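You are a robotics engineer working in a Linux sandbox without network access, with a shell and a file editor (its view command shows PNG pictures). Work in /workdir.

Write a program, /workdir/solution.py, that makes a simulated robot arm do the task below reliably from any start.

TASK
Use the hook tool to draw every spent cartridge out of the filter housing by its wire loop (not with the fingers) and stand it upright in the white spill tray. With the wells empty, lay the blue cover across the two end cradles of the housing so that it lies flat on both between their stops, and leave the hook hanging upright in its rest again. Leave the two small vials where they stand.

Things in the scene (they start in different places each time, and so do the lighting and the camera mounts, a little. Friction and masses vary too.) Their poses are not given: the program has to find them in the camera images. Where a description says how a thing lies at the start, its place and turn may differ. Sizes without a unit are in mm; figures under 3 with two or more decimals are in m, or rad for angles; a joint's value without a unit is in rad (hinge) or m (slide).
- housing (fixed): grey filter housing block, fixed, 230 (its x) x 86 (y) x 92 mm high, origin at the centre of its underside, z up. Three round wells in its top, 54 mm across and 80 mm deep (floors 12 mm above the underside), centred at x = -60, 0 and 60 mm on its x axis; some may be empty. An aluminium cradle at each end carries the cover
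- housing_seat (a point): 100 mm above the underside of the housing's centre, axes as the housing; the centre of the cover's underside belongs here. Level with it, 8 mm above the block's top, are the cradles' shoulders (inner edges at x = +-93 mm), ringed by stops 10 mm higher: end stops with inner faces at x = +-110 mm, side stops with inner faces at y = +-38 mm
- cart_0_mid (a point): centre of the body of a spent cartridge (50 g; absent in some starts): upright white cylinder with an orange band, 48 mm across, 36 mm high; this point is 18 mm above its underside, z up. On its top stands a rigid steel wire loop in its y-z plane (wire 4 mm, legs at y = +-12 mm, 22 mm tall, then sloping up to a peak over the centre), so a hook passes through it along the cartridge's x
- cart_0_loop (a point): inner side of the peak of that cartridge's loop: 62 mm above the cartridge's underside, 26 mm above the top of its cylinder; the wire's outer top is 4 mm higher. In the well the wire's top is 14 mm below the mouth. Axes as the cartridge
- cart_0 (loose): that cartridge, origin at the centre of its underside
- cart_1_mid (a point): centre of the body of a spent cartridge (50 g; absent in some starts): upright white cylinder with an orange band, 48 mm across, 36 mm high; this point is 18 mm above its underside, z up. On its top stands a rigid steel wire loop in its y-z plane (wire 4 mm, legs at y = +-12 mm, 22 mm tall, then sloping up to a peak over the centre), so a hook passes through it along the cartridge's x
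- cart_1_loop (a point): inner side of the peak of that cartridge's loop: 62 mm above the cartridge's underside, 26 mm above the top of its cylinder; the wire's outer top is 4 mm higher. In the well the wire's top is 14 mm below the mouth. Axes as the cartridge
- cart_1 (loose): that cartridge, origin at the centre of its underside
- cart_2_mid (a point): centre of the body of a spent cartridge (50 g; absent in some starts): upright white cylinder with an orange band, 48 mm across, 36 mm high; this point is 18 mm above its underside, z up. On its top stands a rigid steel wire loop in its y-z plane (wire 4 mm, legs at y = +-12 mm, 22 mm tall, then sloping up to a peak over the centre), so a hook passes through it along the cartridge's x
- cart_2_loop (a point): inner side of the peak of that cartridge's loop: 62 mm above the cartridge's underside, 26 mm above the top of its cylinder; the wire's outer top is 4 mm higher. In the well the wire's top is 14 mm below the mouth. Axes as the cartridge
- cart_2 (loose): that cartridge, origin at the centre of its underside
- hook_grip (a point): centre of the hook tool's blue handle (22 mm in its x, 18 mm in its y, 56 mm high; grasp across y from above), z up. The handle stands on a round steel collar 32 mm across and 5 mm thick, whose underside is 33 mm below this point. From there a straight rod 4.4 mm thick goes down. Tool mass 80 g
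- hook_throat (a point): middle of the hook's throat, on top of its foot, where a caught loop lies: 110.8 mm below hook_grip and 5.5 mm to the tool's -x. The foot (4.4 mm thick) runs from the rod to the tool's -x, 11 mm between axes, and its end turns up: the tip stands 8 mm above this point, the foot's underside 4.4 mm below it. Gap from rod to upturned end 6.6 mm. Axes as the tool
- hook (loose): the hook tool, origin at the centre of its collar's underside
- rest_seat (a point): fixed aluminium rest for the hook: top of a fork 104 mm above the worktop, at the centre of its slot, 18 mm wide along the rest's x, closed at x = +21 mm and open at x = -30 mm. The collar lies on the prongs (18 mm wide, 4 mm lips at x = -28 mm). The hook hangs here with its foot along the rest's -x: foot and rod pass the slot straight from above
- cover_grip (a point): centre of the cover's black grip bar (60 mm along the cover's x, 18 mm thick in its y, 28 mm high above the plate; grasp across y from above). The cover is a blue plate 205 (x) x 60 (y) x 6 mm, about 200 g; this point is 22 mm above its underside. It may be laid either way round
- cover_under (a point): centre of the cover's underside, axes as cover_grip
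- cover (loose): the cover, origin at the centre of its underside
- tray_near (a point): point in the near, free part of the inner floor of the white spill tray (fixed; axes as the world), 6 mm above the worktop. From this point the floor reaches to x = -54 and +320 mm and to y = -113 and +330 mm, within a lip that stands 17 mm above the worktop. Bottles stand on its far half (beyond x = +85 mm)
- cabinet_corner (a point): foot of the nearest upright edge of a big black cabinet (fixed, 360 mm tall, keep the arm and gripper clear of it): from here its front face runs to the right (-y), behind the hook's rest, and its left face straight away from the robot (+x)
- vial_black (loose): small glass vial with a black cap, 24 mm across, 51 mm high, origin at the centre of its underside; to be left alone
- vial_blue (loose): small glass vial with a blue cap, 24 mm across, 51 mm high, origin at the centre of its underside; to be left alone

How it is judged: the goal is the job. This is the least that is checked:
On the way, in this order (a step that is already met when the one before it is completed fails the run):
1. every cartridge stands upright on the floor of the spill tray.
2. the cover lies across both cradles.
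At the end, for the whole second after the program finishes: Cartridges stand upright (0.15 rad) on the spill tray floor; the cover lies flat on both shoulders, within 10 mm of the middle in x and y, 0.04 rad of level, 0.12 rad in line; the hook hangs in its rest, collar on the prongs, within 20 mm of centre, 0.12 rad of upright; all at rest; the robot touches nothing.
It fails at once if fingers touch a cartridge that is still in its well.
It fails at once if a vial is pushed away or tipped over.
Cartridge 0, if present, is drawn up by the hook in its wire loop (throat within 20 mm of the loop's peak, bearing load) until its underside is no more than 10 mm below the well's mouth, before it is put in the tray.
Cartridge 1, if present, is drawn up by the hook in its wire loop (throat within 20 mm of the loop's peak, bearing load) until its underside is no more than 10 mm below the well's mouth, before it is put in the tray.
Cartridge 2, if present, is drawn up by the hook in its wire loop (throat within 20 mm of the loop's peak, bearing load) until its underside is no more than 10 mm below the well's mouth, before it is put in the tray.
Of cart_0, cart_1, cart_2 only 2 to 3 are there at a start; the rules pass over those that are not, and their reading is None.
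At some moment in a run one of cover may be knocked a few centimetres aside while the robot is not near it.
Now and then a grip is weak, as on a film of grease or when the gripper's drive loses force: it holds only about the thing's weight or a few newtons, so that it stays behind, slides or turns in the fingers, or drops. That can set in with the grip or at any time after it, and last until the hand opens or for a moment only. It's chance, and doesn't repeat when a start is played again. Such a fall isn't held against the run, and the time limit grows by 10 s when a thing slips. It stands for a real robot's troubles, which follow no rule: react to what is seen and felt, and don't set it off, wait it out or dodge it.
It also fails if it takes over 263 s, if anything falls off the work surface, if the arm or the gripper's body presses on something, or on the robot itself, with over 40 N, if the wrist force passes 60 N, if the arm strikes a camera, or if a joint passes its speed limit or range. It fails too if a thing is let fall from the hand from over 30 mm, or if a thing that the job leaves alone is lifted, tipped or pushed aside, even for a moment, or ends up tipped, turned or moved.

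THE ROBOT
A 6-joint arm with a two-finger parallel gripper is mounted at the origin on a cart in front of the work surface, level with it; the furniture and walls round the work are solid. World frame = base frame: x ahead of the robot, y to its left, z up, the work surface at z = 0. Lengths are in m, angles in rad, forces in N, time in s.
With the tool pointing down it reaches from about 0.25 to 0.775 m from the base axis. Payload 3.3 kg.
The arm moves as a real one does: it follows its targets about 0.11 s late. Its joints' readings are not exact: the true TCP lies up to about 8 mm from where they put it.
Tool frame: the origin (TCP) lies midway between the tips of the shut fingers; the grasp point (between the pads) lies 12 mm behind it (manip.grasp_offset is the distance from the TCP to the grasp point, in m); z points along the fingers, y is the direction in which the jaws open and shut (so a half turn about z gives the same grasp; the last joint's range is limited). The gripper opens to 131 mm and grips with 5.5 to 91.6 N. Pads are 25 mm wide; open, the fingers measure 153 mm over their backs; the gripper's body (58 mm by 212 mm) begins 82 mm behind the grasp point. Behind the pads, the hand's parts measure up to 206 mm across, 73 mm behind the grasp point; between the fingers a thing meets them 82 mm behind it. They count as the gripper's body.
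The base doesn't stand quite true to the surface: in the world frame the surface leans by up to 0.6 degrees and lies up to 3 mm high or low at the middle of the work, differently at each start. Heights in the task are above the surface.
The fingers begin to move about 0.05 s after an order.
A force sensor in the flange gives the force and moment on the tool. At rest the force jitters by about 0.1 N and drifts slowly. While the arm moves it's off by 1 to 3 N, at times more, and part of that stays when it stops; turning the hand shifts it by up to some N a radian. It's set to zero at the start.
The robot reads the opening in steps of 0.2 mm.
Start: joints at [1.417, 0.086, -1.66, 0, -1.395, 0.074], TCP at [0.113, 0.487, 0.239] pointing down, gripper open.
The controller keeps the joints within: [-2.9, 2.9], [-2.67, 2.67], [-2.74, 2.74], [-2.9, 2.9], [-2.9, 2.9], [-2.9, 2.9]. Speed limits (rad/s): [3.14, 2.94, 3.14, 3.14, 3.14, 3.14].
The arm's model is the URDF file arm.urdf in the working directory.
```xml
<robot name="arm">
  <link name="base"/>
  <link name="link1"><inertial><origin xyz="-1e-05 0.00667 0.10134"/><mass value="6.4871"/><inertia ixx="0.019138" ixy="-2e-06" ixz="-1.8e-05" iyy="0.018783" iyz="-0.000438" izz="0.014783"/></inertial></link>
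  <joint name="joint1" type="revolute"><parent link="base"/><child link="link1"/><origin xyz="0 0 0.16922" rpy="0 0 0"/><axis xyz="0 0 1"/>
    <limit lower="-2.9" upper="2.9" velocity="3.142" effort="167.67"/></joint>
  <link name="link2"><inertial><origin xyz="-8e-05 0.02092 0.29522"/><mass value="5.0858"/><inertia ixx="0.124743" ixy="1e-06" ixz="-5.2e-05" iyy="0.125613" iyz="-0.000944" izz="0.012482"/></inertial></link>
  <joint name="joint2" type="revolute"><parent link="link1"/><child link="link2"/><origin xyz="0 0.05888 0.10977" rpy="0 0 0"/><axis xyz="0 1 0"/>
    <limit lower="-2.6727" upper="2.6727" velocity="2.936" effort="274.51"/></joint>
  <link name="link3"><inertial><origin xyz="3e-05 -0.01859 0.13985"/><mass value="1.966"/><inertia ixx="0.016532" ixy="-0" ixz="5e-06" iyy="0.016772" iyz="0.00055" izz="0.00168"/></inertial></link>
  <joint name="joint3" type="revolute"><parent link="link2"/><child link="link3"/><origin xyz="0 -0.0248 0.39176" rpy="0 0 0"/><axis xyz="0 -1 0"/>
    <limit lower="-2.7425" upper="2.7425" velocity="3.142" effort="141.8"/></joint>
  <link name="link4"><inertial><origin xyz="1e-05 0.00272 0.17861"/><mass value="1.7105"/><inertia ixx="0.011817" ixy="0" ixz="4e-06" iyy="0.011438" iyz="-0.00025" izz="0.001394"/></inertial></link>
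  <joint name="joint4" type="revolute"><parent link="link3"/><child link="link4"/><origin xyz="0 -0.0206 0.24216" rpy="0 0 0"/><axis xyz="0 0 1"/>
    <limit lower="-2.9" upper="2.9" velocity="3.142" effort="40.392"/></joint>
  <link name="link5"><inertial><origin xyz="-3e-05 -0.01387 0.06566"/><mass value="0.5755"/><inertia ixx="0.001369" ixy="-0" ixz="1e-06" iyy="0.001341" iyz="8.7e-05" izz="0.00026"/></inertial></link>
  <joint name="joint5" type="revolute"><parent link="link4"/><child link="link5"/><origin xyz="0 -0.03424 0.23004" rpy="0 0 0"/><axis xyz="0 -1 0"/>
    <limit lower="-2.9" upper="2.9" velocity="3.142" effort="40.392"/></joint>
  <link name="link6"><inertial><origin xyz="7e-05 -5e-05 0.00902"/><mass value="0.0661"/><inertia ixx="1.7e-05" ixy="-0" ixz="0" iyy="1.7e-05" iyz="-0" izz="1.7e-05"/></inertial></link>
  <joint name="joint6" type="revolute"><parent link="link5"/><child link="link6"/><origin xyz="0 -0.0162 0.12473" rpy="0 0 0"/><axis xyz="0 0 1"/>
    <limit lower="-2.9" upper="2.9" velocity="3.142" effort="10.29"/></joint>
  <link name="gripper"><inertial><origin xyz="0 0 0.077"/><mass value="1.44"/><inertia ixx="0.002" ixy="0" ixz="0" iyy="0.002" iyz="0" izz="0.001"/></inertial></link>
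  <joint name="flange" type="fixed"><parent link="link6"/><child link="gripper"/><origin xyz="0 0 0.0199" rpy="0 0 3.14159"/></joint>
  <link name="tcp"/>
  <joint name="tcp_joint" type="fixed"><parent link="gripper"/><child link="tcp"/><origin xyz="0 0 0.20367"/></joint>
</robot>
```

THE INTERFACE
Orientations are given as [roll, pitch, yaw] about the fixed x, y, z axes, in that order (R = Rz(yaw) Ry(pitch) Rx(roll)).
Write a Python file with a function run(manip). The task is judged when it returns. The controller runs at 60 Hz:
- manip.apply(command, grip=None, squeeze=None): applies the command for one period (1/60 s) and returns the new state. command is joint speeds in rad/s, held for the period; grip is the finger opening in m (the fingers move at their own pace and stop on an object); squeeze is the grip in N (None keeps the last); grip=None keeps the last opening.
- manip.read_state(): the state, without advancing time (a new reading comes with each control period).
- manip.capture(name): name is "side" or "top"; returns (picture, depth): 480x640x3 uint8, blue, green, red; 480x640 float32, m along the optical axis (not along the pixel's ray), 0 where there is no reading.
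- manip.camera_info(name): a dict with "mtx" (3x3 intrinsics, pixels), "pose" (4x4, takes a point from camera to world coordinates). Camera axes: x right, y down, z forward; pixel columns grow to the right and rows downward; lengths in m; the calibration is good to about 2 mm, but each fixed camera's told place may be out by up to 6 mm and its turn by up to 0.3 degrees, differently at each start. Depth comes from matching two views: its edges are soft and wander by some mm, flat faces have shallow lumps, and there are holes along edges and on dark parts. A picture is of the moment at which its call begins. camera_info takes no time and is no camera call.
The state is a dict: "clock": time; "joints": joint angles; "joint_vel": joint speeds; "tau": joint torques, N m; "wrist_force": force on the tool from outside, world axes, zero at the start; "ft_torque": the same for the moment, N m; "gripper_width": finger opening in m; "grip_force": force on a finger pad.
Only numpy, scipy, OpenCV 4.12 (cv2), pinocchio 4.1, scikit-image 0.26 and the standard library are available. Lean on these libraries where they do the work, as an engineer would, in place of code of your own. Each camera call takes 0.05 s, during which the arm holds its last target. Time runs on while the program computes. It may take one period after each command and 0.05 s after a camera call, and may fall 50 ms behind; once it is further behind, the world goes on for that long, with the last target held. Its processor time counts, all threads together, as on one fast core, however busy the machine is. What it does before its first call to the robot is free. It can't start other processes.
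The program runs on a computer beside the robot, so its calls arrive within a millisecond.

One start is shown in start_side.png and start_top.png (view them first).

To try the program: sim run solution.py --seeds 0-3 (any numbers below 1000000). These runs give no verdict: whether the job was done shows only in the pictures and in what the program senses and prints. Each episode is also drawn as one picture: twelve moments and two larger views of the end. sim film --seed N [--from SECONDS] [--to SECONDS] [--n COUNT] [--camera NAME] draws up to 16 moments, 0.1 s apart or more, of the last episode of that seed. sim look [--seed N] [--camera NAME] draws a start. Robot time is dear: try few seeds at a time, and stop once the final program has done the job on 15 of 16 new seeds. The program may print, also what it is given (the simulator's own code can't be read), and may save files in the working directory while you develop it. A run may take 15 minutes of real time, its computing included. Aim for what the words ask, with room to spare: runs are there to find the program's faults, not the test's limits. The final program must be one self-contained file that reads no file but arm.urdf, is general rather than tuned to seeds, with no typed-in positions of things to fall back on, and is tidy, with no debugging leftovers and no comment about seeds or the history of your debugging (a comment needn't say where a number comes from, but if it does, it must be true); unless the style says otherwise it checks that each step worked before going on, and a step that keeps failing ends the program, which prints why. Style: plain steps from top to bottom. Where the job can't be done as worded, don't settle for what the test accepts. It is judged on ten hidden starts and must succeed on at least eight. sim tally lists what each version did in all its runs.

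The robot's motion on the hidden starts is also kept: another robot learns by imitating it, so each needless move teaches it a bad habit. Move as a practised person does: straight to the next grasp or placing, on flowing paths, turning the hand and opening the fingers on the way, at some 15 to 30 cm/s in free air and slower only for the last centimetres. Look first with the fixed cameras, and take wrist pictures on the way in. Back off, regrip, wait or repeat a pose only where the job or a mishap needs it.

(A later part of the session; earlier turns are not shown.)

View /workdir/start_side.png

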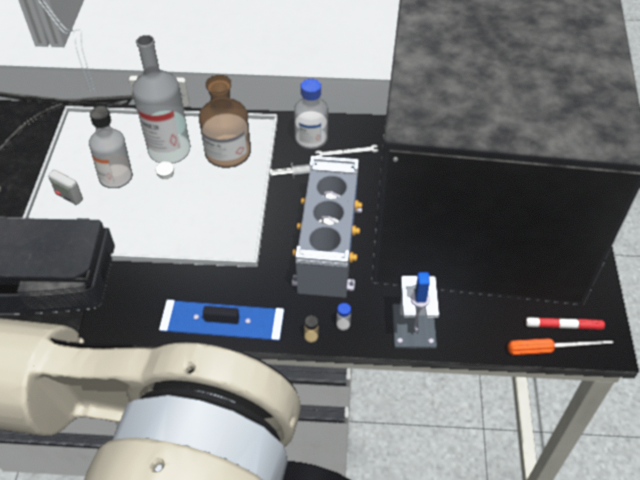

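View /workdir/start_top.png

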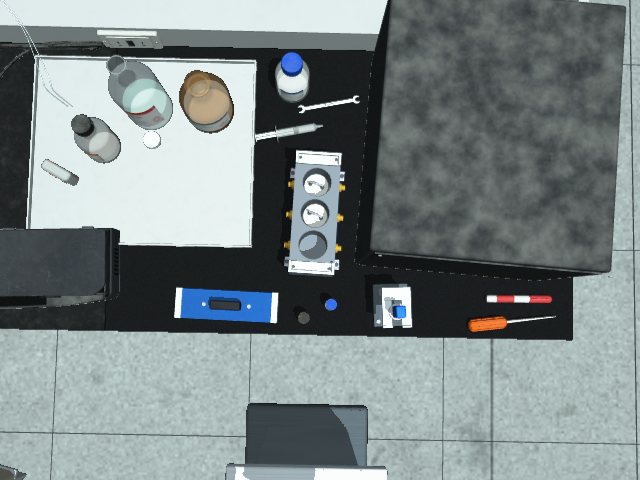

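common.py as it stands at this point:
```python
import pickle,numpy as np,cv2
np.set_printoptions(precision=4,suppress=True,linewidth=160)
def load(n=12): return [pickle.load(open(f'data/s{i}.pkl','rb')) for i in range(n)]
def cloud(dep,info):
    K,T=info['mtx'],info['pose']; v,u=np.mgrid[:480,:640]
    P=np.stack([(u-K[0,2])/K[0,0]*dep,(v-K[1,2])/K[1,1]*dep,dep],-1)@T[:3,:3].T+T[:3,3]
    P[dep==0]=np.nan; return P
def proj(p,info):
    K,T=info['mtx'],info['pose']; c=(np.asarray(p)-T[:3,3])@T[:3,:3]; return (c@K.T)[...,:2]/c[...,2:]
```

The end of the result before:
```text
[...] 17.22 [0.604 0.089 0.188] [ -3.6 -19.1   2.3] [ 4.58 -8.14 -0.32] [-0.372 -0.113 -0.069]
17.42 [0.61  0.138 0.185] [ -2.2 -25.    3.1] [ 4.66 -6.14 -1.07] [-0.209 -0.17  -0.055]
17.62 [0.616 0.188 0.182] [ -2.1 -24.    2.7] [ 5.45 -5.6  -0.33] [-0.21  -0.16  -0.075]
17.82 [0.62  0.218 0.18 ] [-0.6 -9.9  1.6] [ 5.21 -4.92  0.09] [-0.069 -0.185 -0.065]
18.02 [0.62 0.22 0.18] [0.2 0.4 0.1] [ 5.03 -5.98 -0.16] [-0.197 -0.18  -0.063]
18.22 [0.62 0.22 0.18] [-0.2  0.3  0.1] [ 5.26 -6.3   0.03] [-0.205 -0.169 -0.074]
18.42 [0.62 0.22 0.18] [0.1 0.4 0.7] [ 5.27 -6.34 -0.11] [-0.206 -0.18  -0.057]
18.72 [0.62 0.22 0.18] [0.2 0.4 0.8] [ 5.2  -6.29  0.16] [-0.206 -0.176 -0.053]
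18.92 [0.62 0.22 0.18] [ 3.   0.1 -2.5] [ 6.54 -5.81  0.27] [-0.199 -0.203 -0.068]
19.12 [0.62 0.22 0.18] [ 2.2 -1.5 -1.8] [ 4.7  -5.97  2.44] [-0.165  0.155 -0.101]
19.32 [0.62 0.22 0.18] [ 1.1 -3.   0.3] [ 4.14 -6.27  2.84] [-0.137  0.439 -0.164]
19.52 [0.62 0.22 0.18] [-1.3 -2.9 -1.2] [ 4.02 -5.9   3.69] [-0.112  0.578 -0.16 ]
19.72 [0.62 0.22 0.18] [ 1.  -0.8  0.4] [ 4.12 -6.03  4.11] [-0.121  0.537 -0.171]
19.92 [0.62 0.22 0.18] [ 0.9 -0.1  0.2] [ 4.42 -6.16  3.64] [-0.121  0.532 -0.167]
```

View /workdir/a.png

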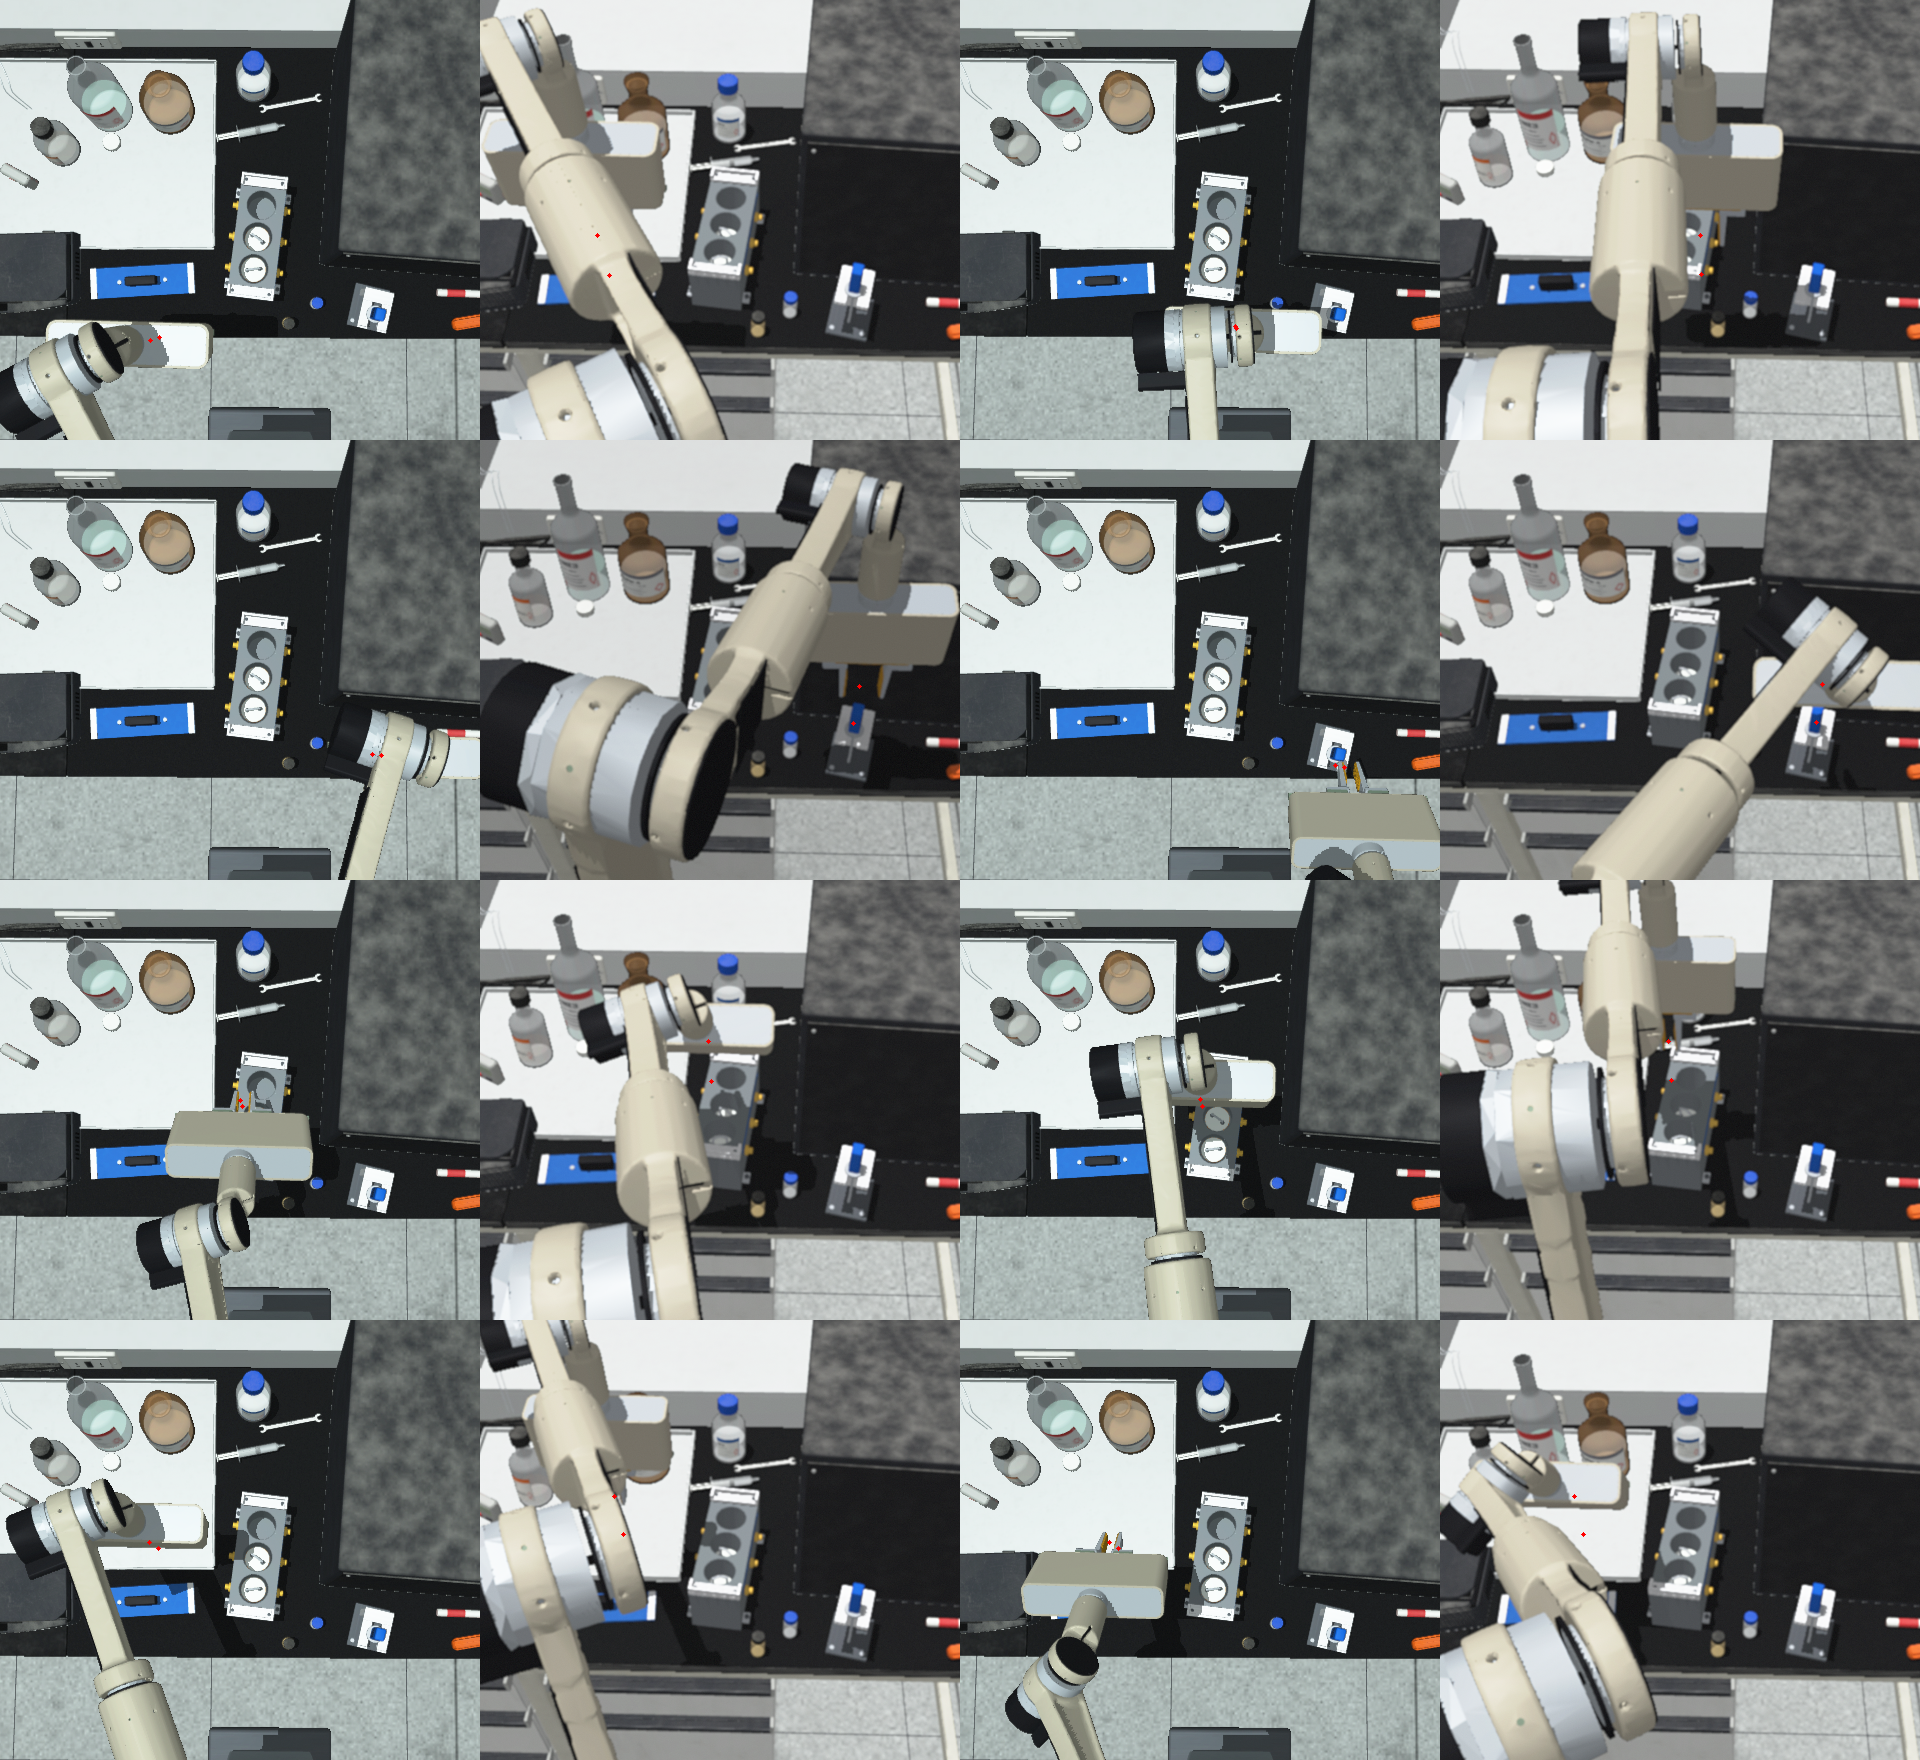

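```bash
cd /workdir; cat > v5.py <<'E'
from common import *
log,pics,ti,si=pickle.load(open('data/e1.pkl','rb'))
o=[]
for k,c in ((0,1),(1,1),(2,1),(5,1),(2,2),(1,2),(4,1),(3,1),(5,2)):
    F=pics[k][0]; im,dep=pics[k][c]; i=(ti,si)[c-1]
    W=lambda p:np.array(p)@F[:3,:3].T+F[:3,3]
    cu,cv=proj(W([0,0,-.12]),i).astype(int)
    M=np.array([[3.4,0,320-cu*3.4],[0,3.4,250-cv*3.4]])
    b=cv2.warpAffine(im,M,(640,500),flags=cv2.INTER_CUBIC)
    for z in(-.0935,-.17):
      for x in(-.029,.029):
        for y in(-.106,.106):
            cv2.circle(b,tuple(map(int,M@np.r_[proj(W([x,y,z]),i),1])),2,(0,0,255),-1)
    o.append(b)
    L=(cloud(dep,i)-F[:3,3])@F[:3,:3]; m=(abs(L[...,0])<.015)&(L[...,1]>.05)&(L[...,1]<.09)&(L[...,2]<-.1)&(L[...,2]>-.25); print(k,c,np.median(L[m],0))
cv2.imwrite('a.png',np.vstack([np.hstack(o[i:i+3]) for i in range(0,9,3)]))
E
python3 v5.py
```

View /workdir/a.png

```text
0 1 [-0.0001  0.0704 -0.2149]
1 1 [-0.0002  0.07   -0.2135]
2 1 [-0.0012  0.0756 -0.2147]
5 1 [ 0.0001  0.0704 -0.2132]
2 2 [-0.0006  0.0693 -0.1944]
1 2 [-0.0011  0.0703 -0.1959]
4 1 [ 0.0018  0.0703 -0.2094]
3 1 [ 0.0024  0.0701 -0.2122]
5 2 [-0.0022  0.0693 -0.1947]
```

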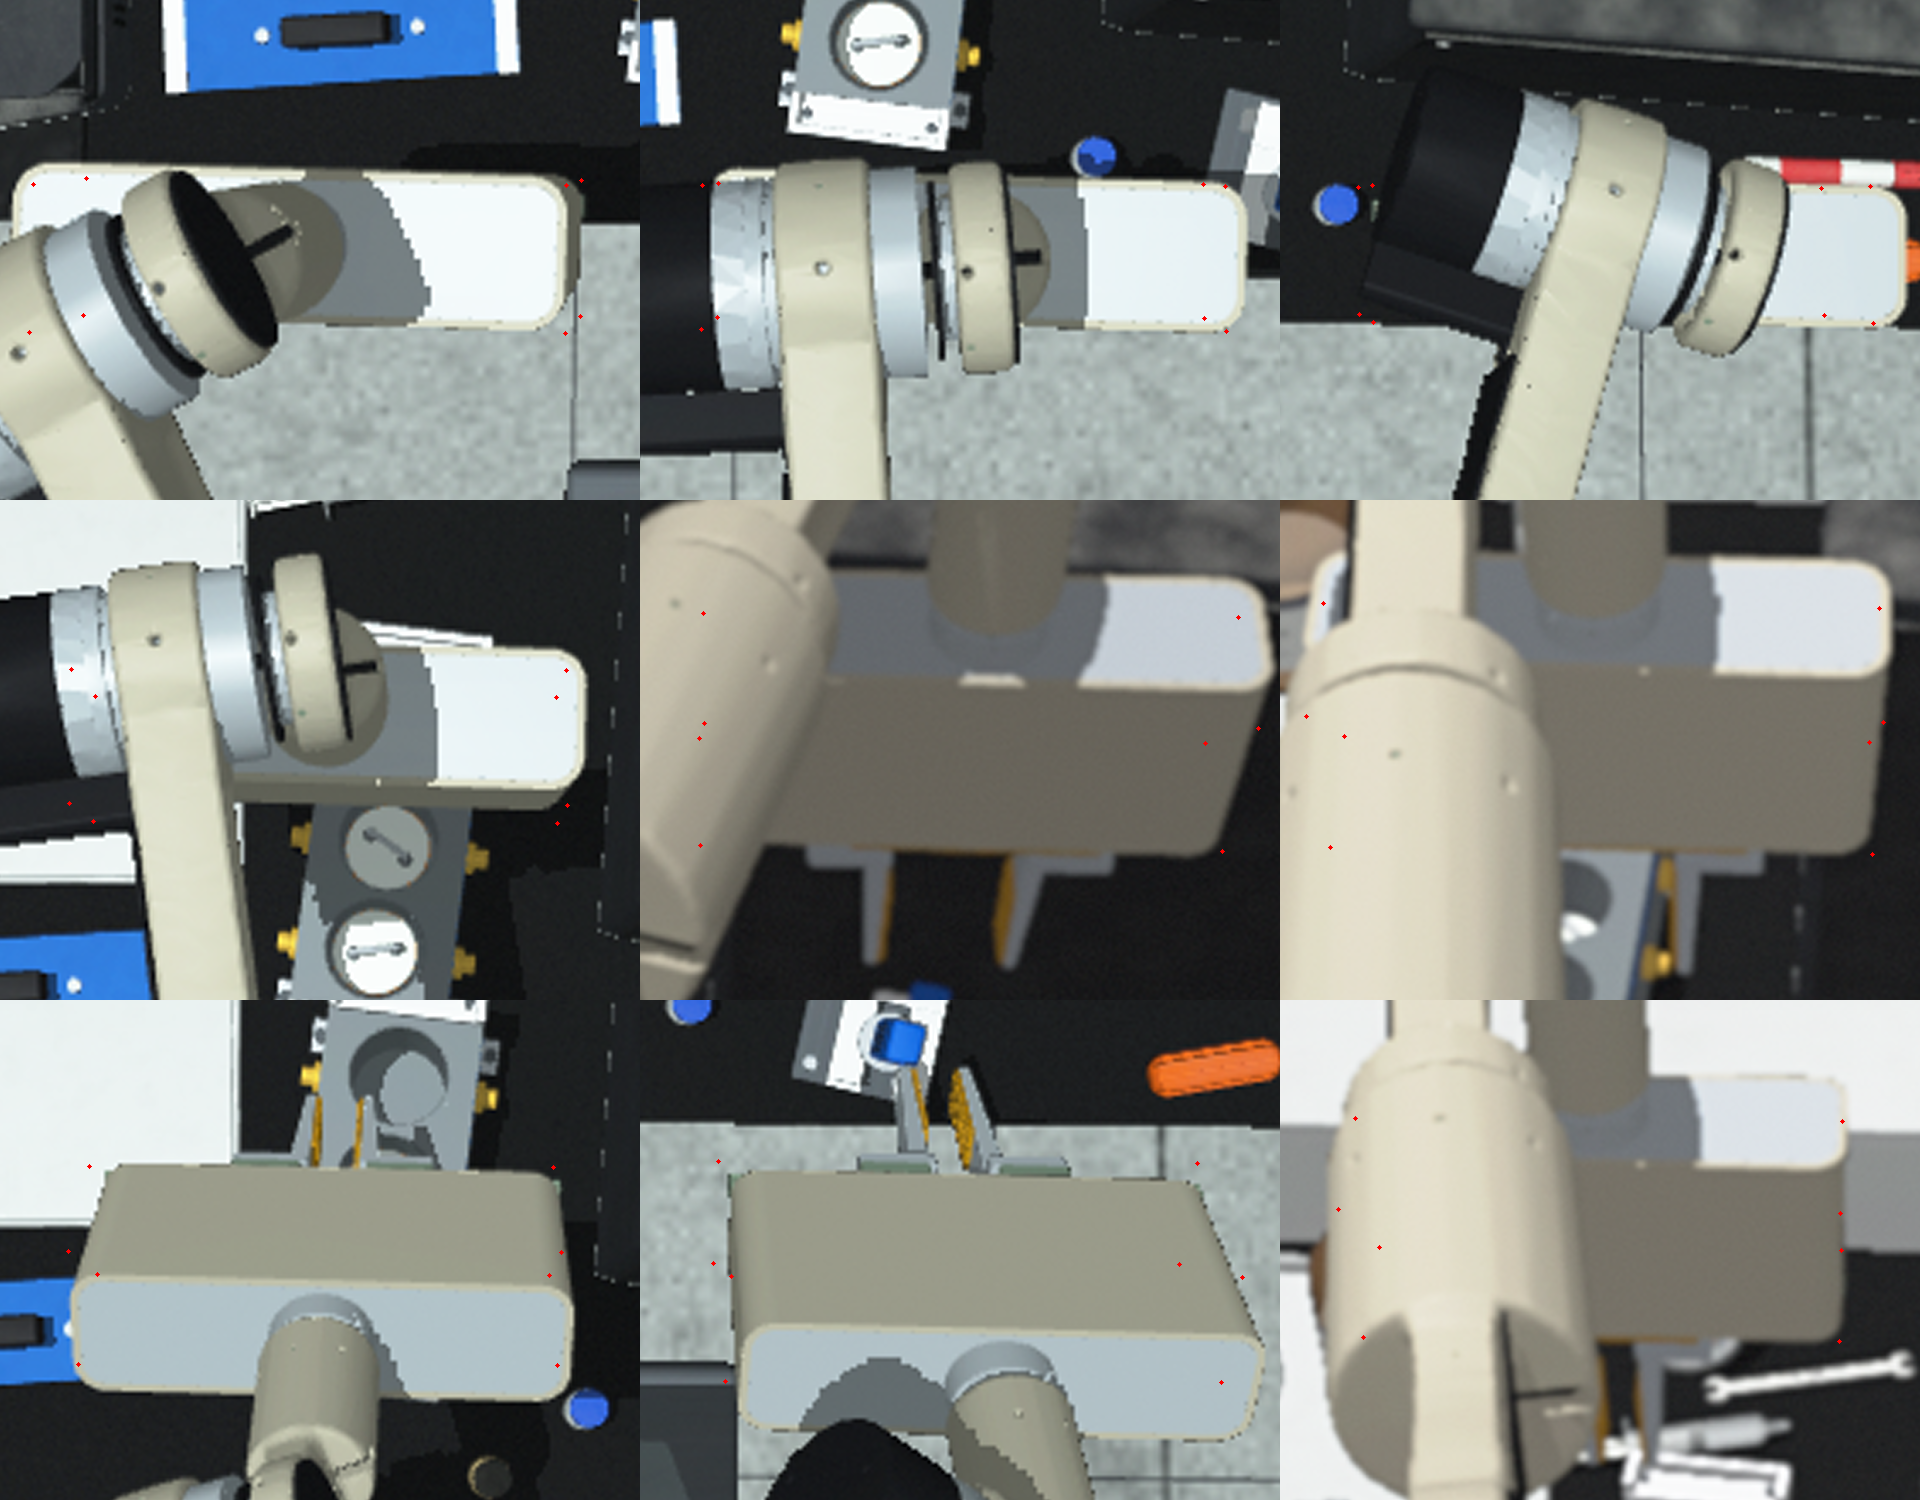

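```bash
cd /workdir; cat > perc.py <<'E'
import cv2
import numpy as np
from scipy import ndimage

HOUSING_TOP, CRADLE_TOP, SEAT_HEIGHT = 0.092, 0.110, 0.100
WELL_X, WELL_RADIUS = (-0.06, 0.0, 0.06), 0.027
CART_TOP_IN_WELL = 0.048
REST_HEIGHT = 0.104
class Failure(Exception): pass

class View:
    """One picture with its depth, and the camera geometry to go with it."""

    def __init__(self, picture, depth, info):
        self.bgr = picture.astype(np.float32)
        self.hsv = cv2.cvtColor(picture, cv2.COLOR_BGR2HSV)
        self.grey = cv2.cvtColor(self.bgr, cv2.COLOR_BGR2GRAY)
        self.depth = depth
        self.K = np.array(info["mtx"])
        self.R, self.eye = np.array(info["pose"])[:3, :3], np.array(info["pose"])[:3, 3]

    def project(self, points):
        h = (points - self.eye) @ (self.R @ self.K.T)
        return h[..., :2] / h[..., 2:]

    def sample(self, image, points):
        uv = self.project(points).astype(np.float32)
        return cv2.remap(image, uv.reshape(-1, *uv.shape[-2:]), None, cv2.INTER_LINEAR)

    def rays(self, mask):
        v, u = np.nonzero(mask)
        return np.c_[u, v, np.ones(len(u))] @ (self.R @ np.linalg.inv(self.K)).T

    def on_plane(self, mask, z):
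        rays = self.rays(mask)
        return (self.eye + rays * (z - self.eye[2]) / rays[:, 2:])[:, :2]

    def heights(self):
        a, b, c = (self.R @ np.linalg.inv(self.K))[2]
        v, u = np.ogrid[:self.depth.shape[0], :self.depth.shape[1]]
        z = np.where(self.depth > 0, self.eye[2] + (a * u + b * v + c) * self.depth, np.nan)
        return z - np.median(z[(np.abs(z) < 0.03) & (self.grey < 70)][::7])

    def blue(self):
        return cv2.inRange(self.hsv, (98, 130, 60), (125, 255, 255)) > 0

def blobs(mask, least):
    count, labels, stats, _ = cv2.connectedComponentsWithStats(mask.astype(np.uint8))
    return [labels == i for i in range(1, count) if stats[i, cv2.CC_STAT_AREA] >= least]

def rectangle(xy):
    (x, y), (a, b), angle = cv2.minAreaRect((xy * 1000).astype(np.float32))
    yaw = np.radians(angle if a >= b else angle + 90)
    return np.array([x / 1000, y / 1000, (yaw + np.pi / 2) % np.pi - np.pi / 2]), max(a, b) / 1000, min(a, b) / 1000

def placed(poses, points):
    x, y, yaw = np.moveaxis(np.asarray(poses)[..., None], -2, 0)
    px, py, pz = np.asarray(points, float).T
    c, s = np.cos(yaw), np.sin(yaw)
    return np.stack(np.broadcast_arrays(x + c * px - s * py, y + s * px + c * py, pz), -1)

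def search(score, centre, span, rounds=4, n=7):
    grid = np.stack(np.meshgrid(*[np.linspace(-s, s, n) if s else [0.] for s in span]), -1).reshape(-1, len(span))
    for _ in range(rounds):
        tries = centre + grid
        scores = score(tries)
        centre, grid = tries[np.argmax(scores)], grid * 2.4 / (n - 1)
    return centre, scores.max()

def edge(a, b, z):
    a, b = np.array(a), np.array(b)
    length = np.linalg.norm(b - a)
    xy = np.linspace(a, b, int(length / 0.003) + 2)
    left = np.array([a[1] - b[1], b[0] - a[0]]) / length * 0.0012
    return np.stack([np.c_[xy + side * left, np.full(len(xy), z)] for side in (1, -1)])

def box_edges(x0, x1, half, z):
    corners = [(x0, -half), (x1, -half), (x1, half), (x0, half)]
    return [edge(corners[i - 1], corners[i], z) for i in range(4)]

def fit_edges(view, image, edges, guess, span):
    bright, dark = np.concatenate(edges, axis=1)
    return search(lambda p: (view.sample(image, placed(p, bright)) - view.sample(image, placed(p, dark))).mean(1), guess, span)

def housing_edges():
    edges = [edge((-0.09, -0.043), (0.09, -0.043), HOUSING_TOP), edge((0.09, 0.043), (-0.09, 0.043), HOUSING_TOP),
             edge((0.115, -0.04), (0.115, 0.04), CRADLE_TOP), edge((-0.115, 0.04), (-0.115, -0.04), CRADLE_TOP)]
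    a = np.linspace(-1.3, 1.3, 20)
    for x in WELL_X:
        edges.append(np.stack([np.c_[x + r * np.cos(a), r * np.sin(a), np.full(len(a), HOUSING_TOP)]
                               for r in (WELL_RADIUS + 0.0012, WELL_RADIUS - 0.0012)]))
    return edges

def find_housing(top, z):
    for blob in blobs((z > 0.07) & (z < 0.125) & (top.grey > 60), 1500):
        pose, length, width = rectangle(top.on_plane(blob, HOUSING_TOP))
        if 0.20 < length < 0.27 and 0.07 < width < 0.12:
            return fit_edges(top, np.sqrt(top.grey), housing_edges(), pose, (0.008, 0.008, 0.08))[0]
    raise Failure("the housing is not in sight")

def find_cartridges(top, z, housing):
    spots = cv2.morphologyEx(np.log(top.grey + 10), cv2.MORPH_BLACKHAT, cv2.getStructuringElement(cv2.MORPH_ELLIPSE, (7, 7)))
    spots = cv2.GaussianBlur(spots, (0, 0), 0.8)
    disc = [(r * np.cos(a), r * np.sin(a), CART_TOP_IN_WELL) for r in (0.004, 0.008, 0.012) for a in np.arange(12) * np.pi / 6]
    feet = [(0, y, CART_TOP_IN_WELL + 0.002) for y in (-0.012, 0.012)]
    found = []
    for x in WELL_X:
        well = np.r_[placed(housing, [(x, 0, 0)])[0, :2], 0]
        if np.nanmedian(top.sample(z, placed(well, disc))) > 0.032:
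            found.append(search(lambda p: np.sqrt(top.sample(spots, placed(p, feet))).sum(1), well, (0.002, 0.002, np.pi / 2), 2, 21)[0])
    return found

def find_hook(top, z):
    for blob in blobs(top.blue(), 60):
        if blob.sum() < 330 and 0.125 < np.nanmedian(z[blob]) < 0.19:
            around = ndimage.binary_dilation(blob, iterations=3)
            for fork in blobs((z > 0.07) & (z < 0.19) & (top.grey > 100) | blob, 600):
                if (fork & around).any():
                    pose, length, width = rectangle(top.on_plane(fork & ~blob, REST_HEIGHT))
                    edges = box_edges(-0.030, 0.045, 0.027, REST_HEIGHT)
                    pose[:2] = placed(pose, [(-0.0075, 0, 0)])[0, :2]
                    rest = fit_edges(top, top.grey, edges, pose, (0.008, 0.008, 0.25))[0]
                    face = np.clip(top.bgr[..., 0] - top.bgr[..., 2], 0, None)
                    hook = fit_edges(top, face, box_edges(-0.011, 0.011, 0.009, REST_HEIGHT + 0.061), rest, (0.006, 0.006, 0))[0]
                    return rest, hook
    raise Failure("the hook is not in its rest")
E
cat > t1.py <<'E'
from common import *
from perc import *
import time
A=[];B=[];C=[]
for d in load():
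    t=time.process_time()
    top=View(*d['top'][0],d['top_info']);side=View(*d['side'][0],d['side_info']); z=top.heights()
    h=find_housing(top,z); cs=find_cartridges(top,z,h); r,k=find_hook(top,z)
    t=time.process_time()-t
    E=housing_edges()
    h1=fit_edges(top,np.sqrt(top.grey),E[:4],h,(.004,.004,.02))[0];h2=fit_edges(top,np.sqrt(top.grey),E[4:],h,(.004,.004,.02))[0]
    hs=fit_edges(side,np.sqrt(side.grey),E[:2]+E[4:],h,(.02,.02,0))[0]
    face=np.clip(side.bgr[...,0]-side.bgr[...,2],0,None)
    rs=fit_edges(side,side.grey,box_edges(-.03,.045,.027,.104),r,(.02,.02,0))[0]
    print('%.2f'%t,h,((h1-h2)*1e3).round(1),'side',((hs-h)*1e3).round(1)[:2],((rs-r)*1e3).round(1)[:2],'rest',r,((k-r)*1e3).round(1)[:2])
    W=placed(h,[(x,0,0) for x in WELL_X])[:,:2]
    print('     ',[(((c[:2]-W[np.argmin(np.linalg.norm(W-c[:2],axis=1))])*1e3).round(1),round(float(c[2]-h[2]),2)) for c in cs])
    def crop(v,c,pts,s,sz):
        cu,cv=v.project(np.array(c)); M=np.array([[s,0,sz[0]/2-cu*s],[0,s,sz[1]/2-cv*s]])
        b=cv2.warpAffine(v.bgr.astype(np.uint8),M,sz,flags=cv2.INTER_CUBIC)
        for p in v.project(pts): cv2.circle(b,tuple(int(round(x)) for x in M@np.r_[p,1]),1,(0,0,255),-1)
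        return b
    e=np.concatenate(E,1).mean(0)
    A.append(crop(top,[*h[:2],.09],np.vstack([placed(h,e)]+[placed(c,[(0,y,.05) for y in(-.012,0,.012)]) for c in cs]),4.5,(320,620)))
    B.append(crop(top,[*r[:2],.1],np.vstack([placed(r,np.concatenate(box_edges(-.03,.045,.027,.104),1).mean(0)),placed(k,np.concatenate(box_edges(-.011,.011,.009,.165),1).mean(0))]),5,(320,280)))
cv2.imwrite('a.png',np.vstack([np.hstack(A[:6]),np.hstack(A[6:]),np.hstack(B[:6]),np.hstack(B[6:])]))
E
python3 t1.py
```

View /workdir/a.png

```text
0.13 [ 0.6044  0.0338 -0.1214] [-0.5 -0.1 -2.9] side [26.4 -0.6] [-9.4  4. ] rest [ 0.4618 -0.1817 -0.2289] [0.1 0.1]
      [(array([-0.8, -0.4]), 0.26), (array([-0.8, -0.2]), -0.37)]
0.11 [0.6327 0.033  0.1094] [0.4 0.2 3.9] side [  0.4 -11.7] [  4.4 -11.3] rest [ 0.4462 -0.2109 -0.1285] [0.6 0.4]
      [(array([-1.8,  0.4]), -0.09), (array([-1.6,  0.4]), -0.01)]
0.12 [ 0.5792  0.0234 -0.0973] [-0.1 -0.2  0.9] side [-0.6  7.3] [1.5 7.1] rest [ 0.4571 -0.2264 -0.0006] [-0.2  0.1]
      [(array([0.4, 0.8]), -0.24), (array([-1.4,  0.5]), -0.25), (array([-0.6, -0.4]), 0.12)]
0.12 [0.6465 0.0313 0.022 ] [-0.6  0.3  0. ] side [-0.6  2.7] [-0.9  3.1] rest [ 0.458  -0.2202  0.2868] [0.  0.8]
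      [(array([ 0.3, -1.1]), -0.02), (array([-0.3, -0.1]), 0.47)]
0.13 [ 0.6302  0.0136 -0.1066] [ 0.5 -0.1 -1.7] side [ 0.4 -1.1] [ 5.5 -2.2] rest [ 0.443  -0.174   0.2587] [0.5 0.5]
      [(array([-1.3, -0.4]), -0.35), (array([-0.1,  0.1]), -0.03), (array([-1.4,  0.5]), -0.15)]
0.08 [ 0.6289  0.029  -0.0556] [0.5 0.1 3.9] side [-1.1  2.2] [ 0.6 -0.6] rest [ 0.4539 -0.2634 -0.1368] [0. 0.]
      [(array([-1.8,  1. ]), -0.4), (array([-1.4,  0.8]), -0.24), (array([-0.6,  1.3]), 0.37)]
0.14 [ 0.6086  0.0414 -0.0273] [-0.5  0.1  3.8] side [6.  5.2] [6.7 5.1] rest [ 0.4638 -0.2015 -0.2191] [0.4 0.4]
      [(array([-1. , -0.8]), 0.32), (array([-1.8,  0.7]), 0.28)]
0.12 [ 0.6492  0.0026 -0.0628] [-0.3  0.1  3.9] side [-3.4  5.1] [-2.6  4. ] rest [ 0.4645 -0.1456 -0.2   ] [-0.7 -0.1]
      [(array([-1. ,  0.3]), 0.34), (array([0.4, 1.1]), -0.23), (array([0.6, 0.6]), 0.03)]
0.10 [0.6427 0.0327 0.069 ] [-0.2  0.   1.9] side [-2.  -7.1] [ 2.  -7.1] rest [ 0.4585 -0.1587 -0.2128] [0.4 0.5]
      [(array([-1.7, -0.2]), -0.23), (array([-0.9, -1.5]), -0.09)]
0.10 [0.6648 0.0355 0.0647] [ 0.1  0.3 -2.3] side [-18.   6.] [-11.3   6. ] rest [ 0.4583 -0.158   0.1681] [0.8 0.7]
      [(array([-1.5,  0.7]), 0.41), (array([-1.9, -0.5]), -0.48), (array([-2.1,  0.4]), 0.34)]
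0.12 [ 0.6338  0.0332 -0.0856] [-0.2 -0.2  0.9] side [-2.7  6.7] [0. 6.] rest [ 0.4485 -0.139   0.2117] [ 0.4 -0.1]
      [(array([-1.2, -0. ]), 0.28), (array([-0.6,  1.6]), -0.19), (array([-0.2,  1.6]), 0.4)]
0.14 [ 0.6382 -0.0058 -0.1118] [ 0.2 -0.4  3.4] side [13.3  5.2] [12.5  4. ] rest [ 0.4534 -0.1841 -0.1783] [0.  1.2]
      [(array([-1.2,  1.4]), -0.38), (array([-0.6, -0.4]), -0.01), (array([-0.4, -0.7]), 0.29)]
```

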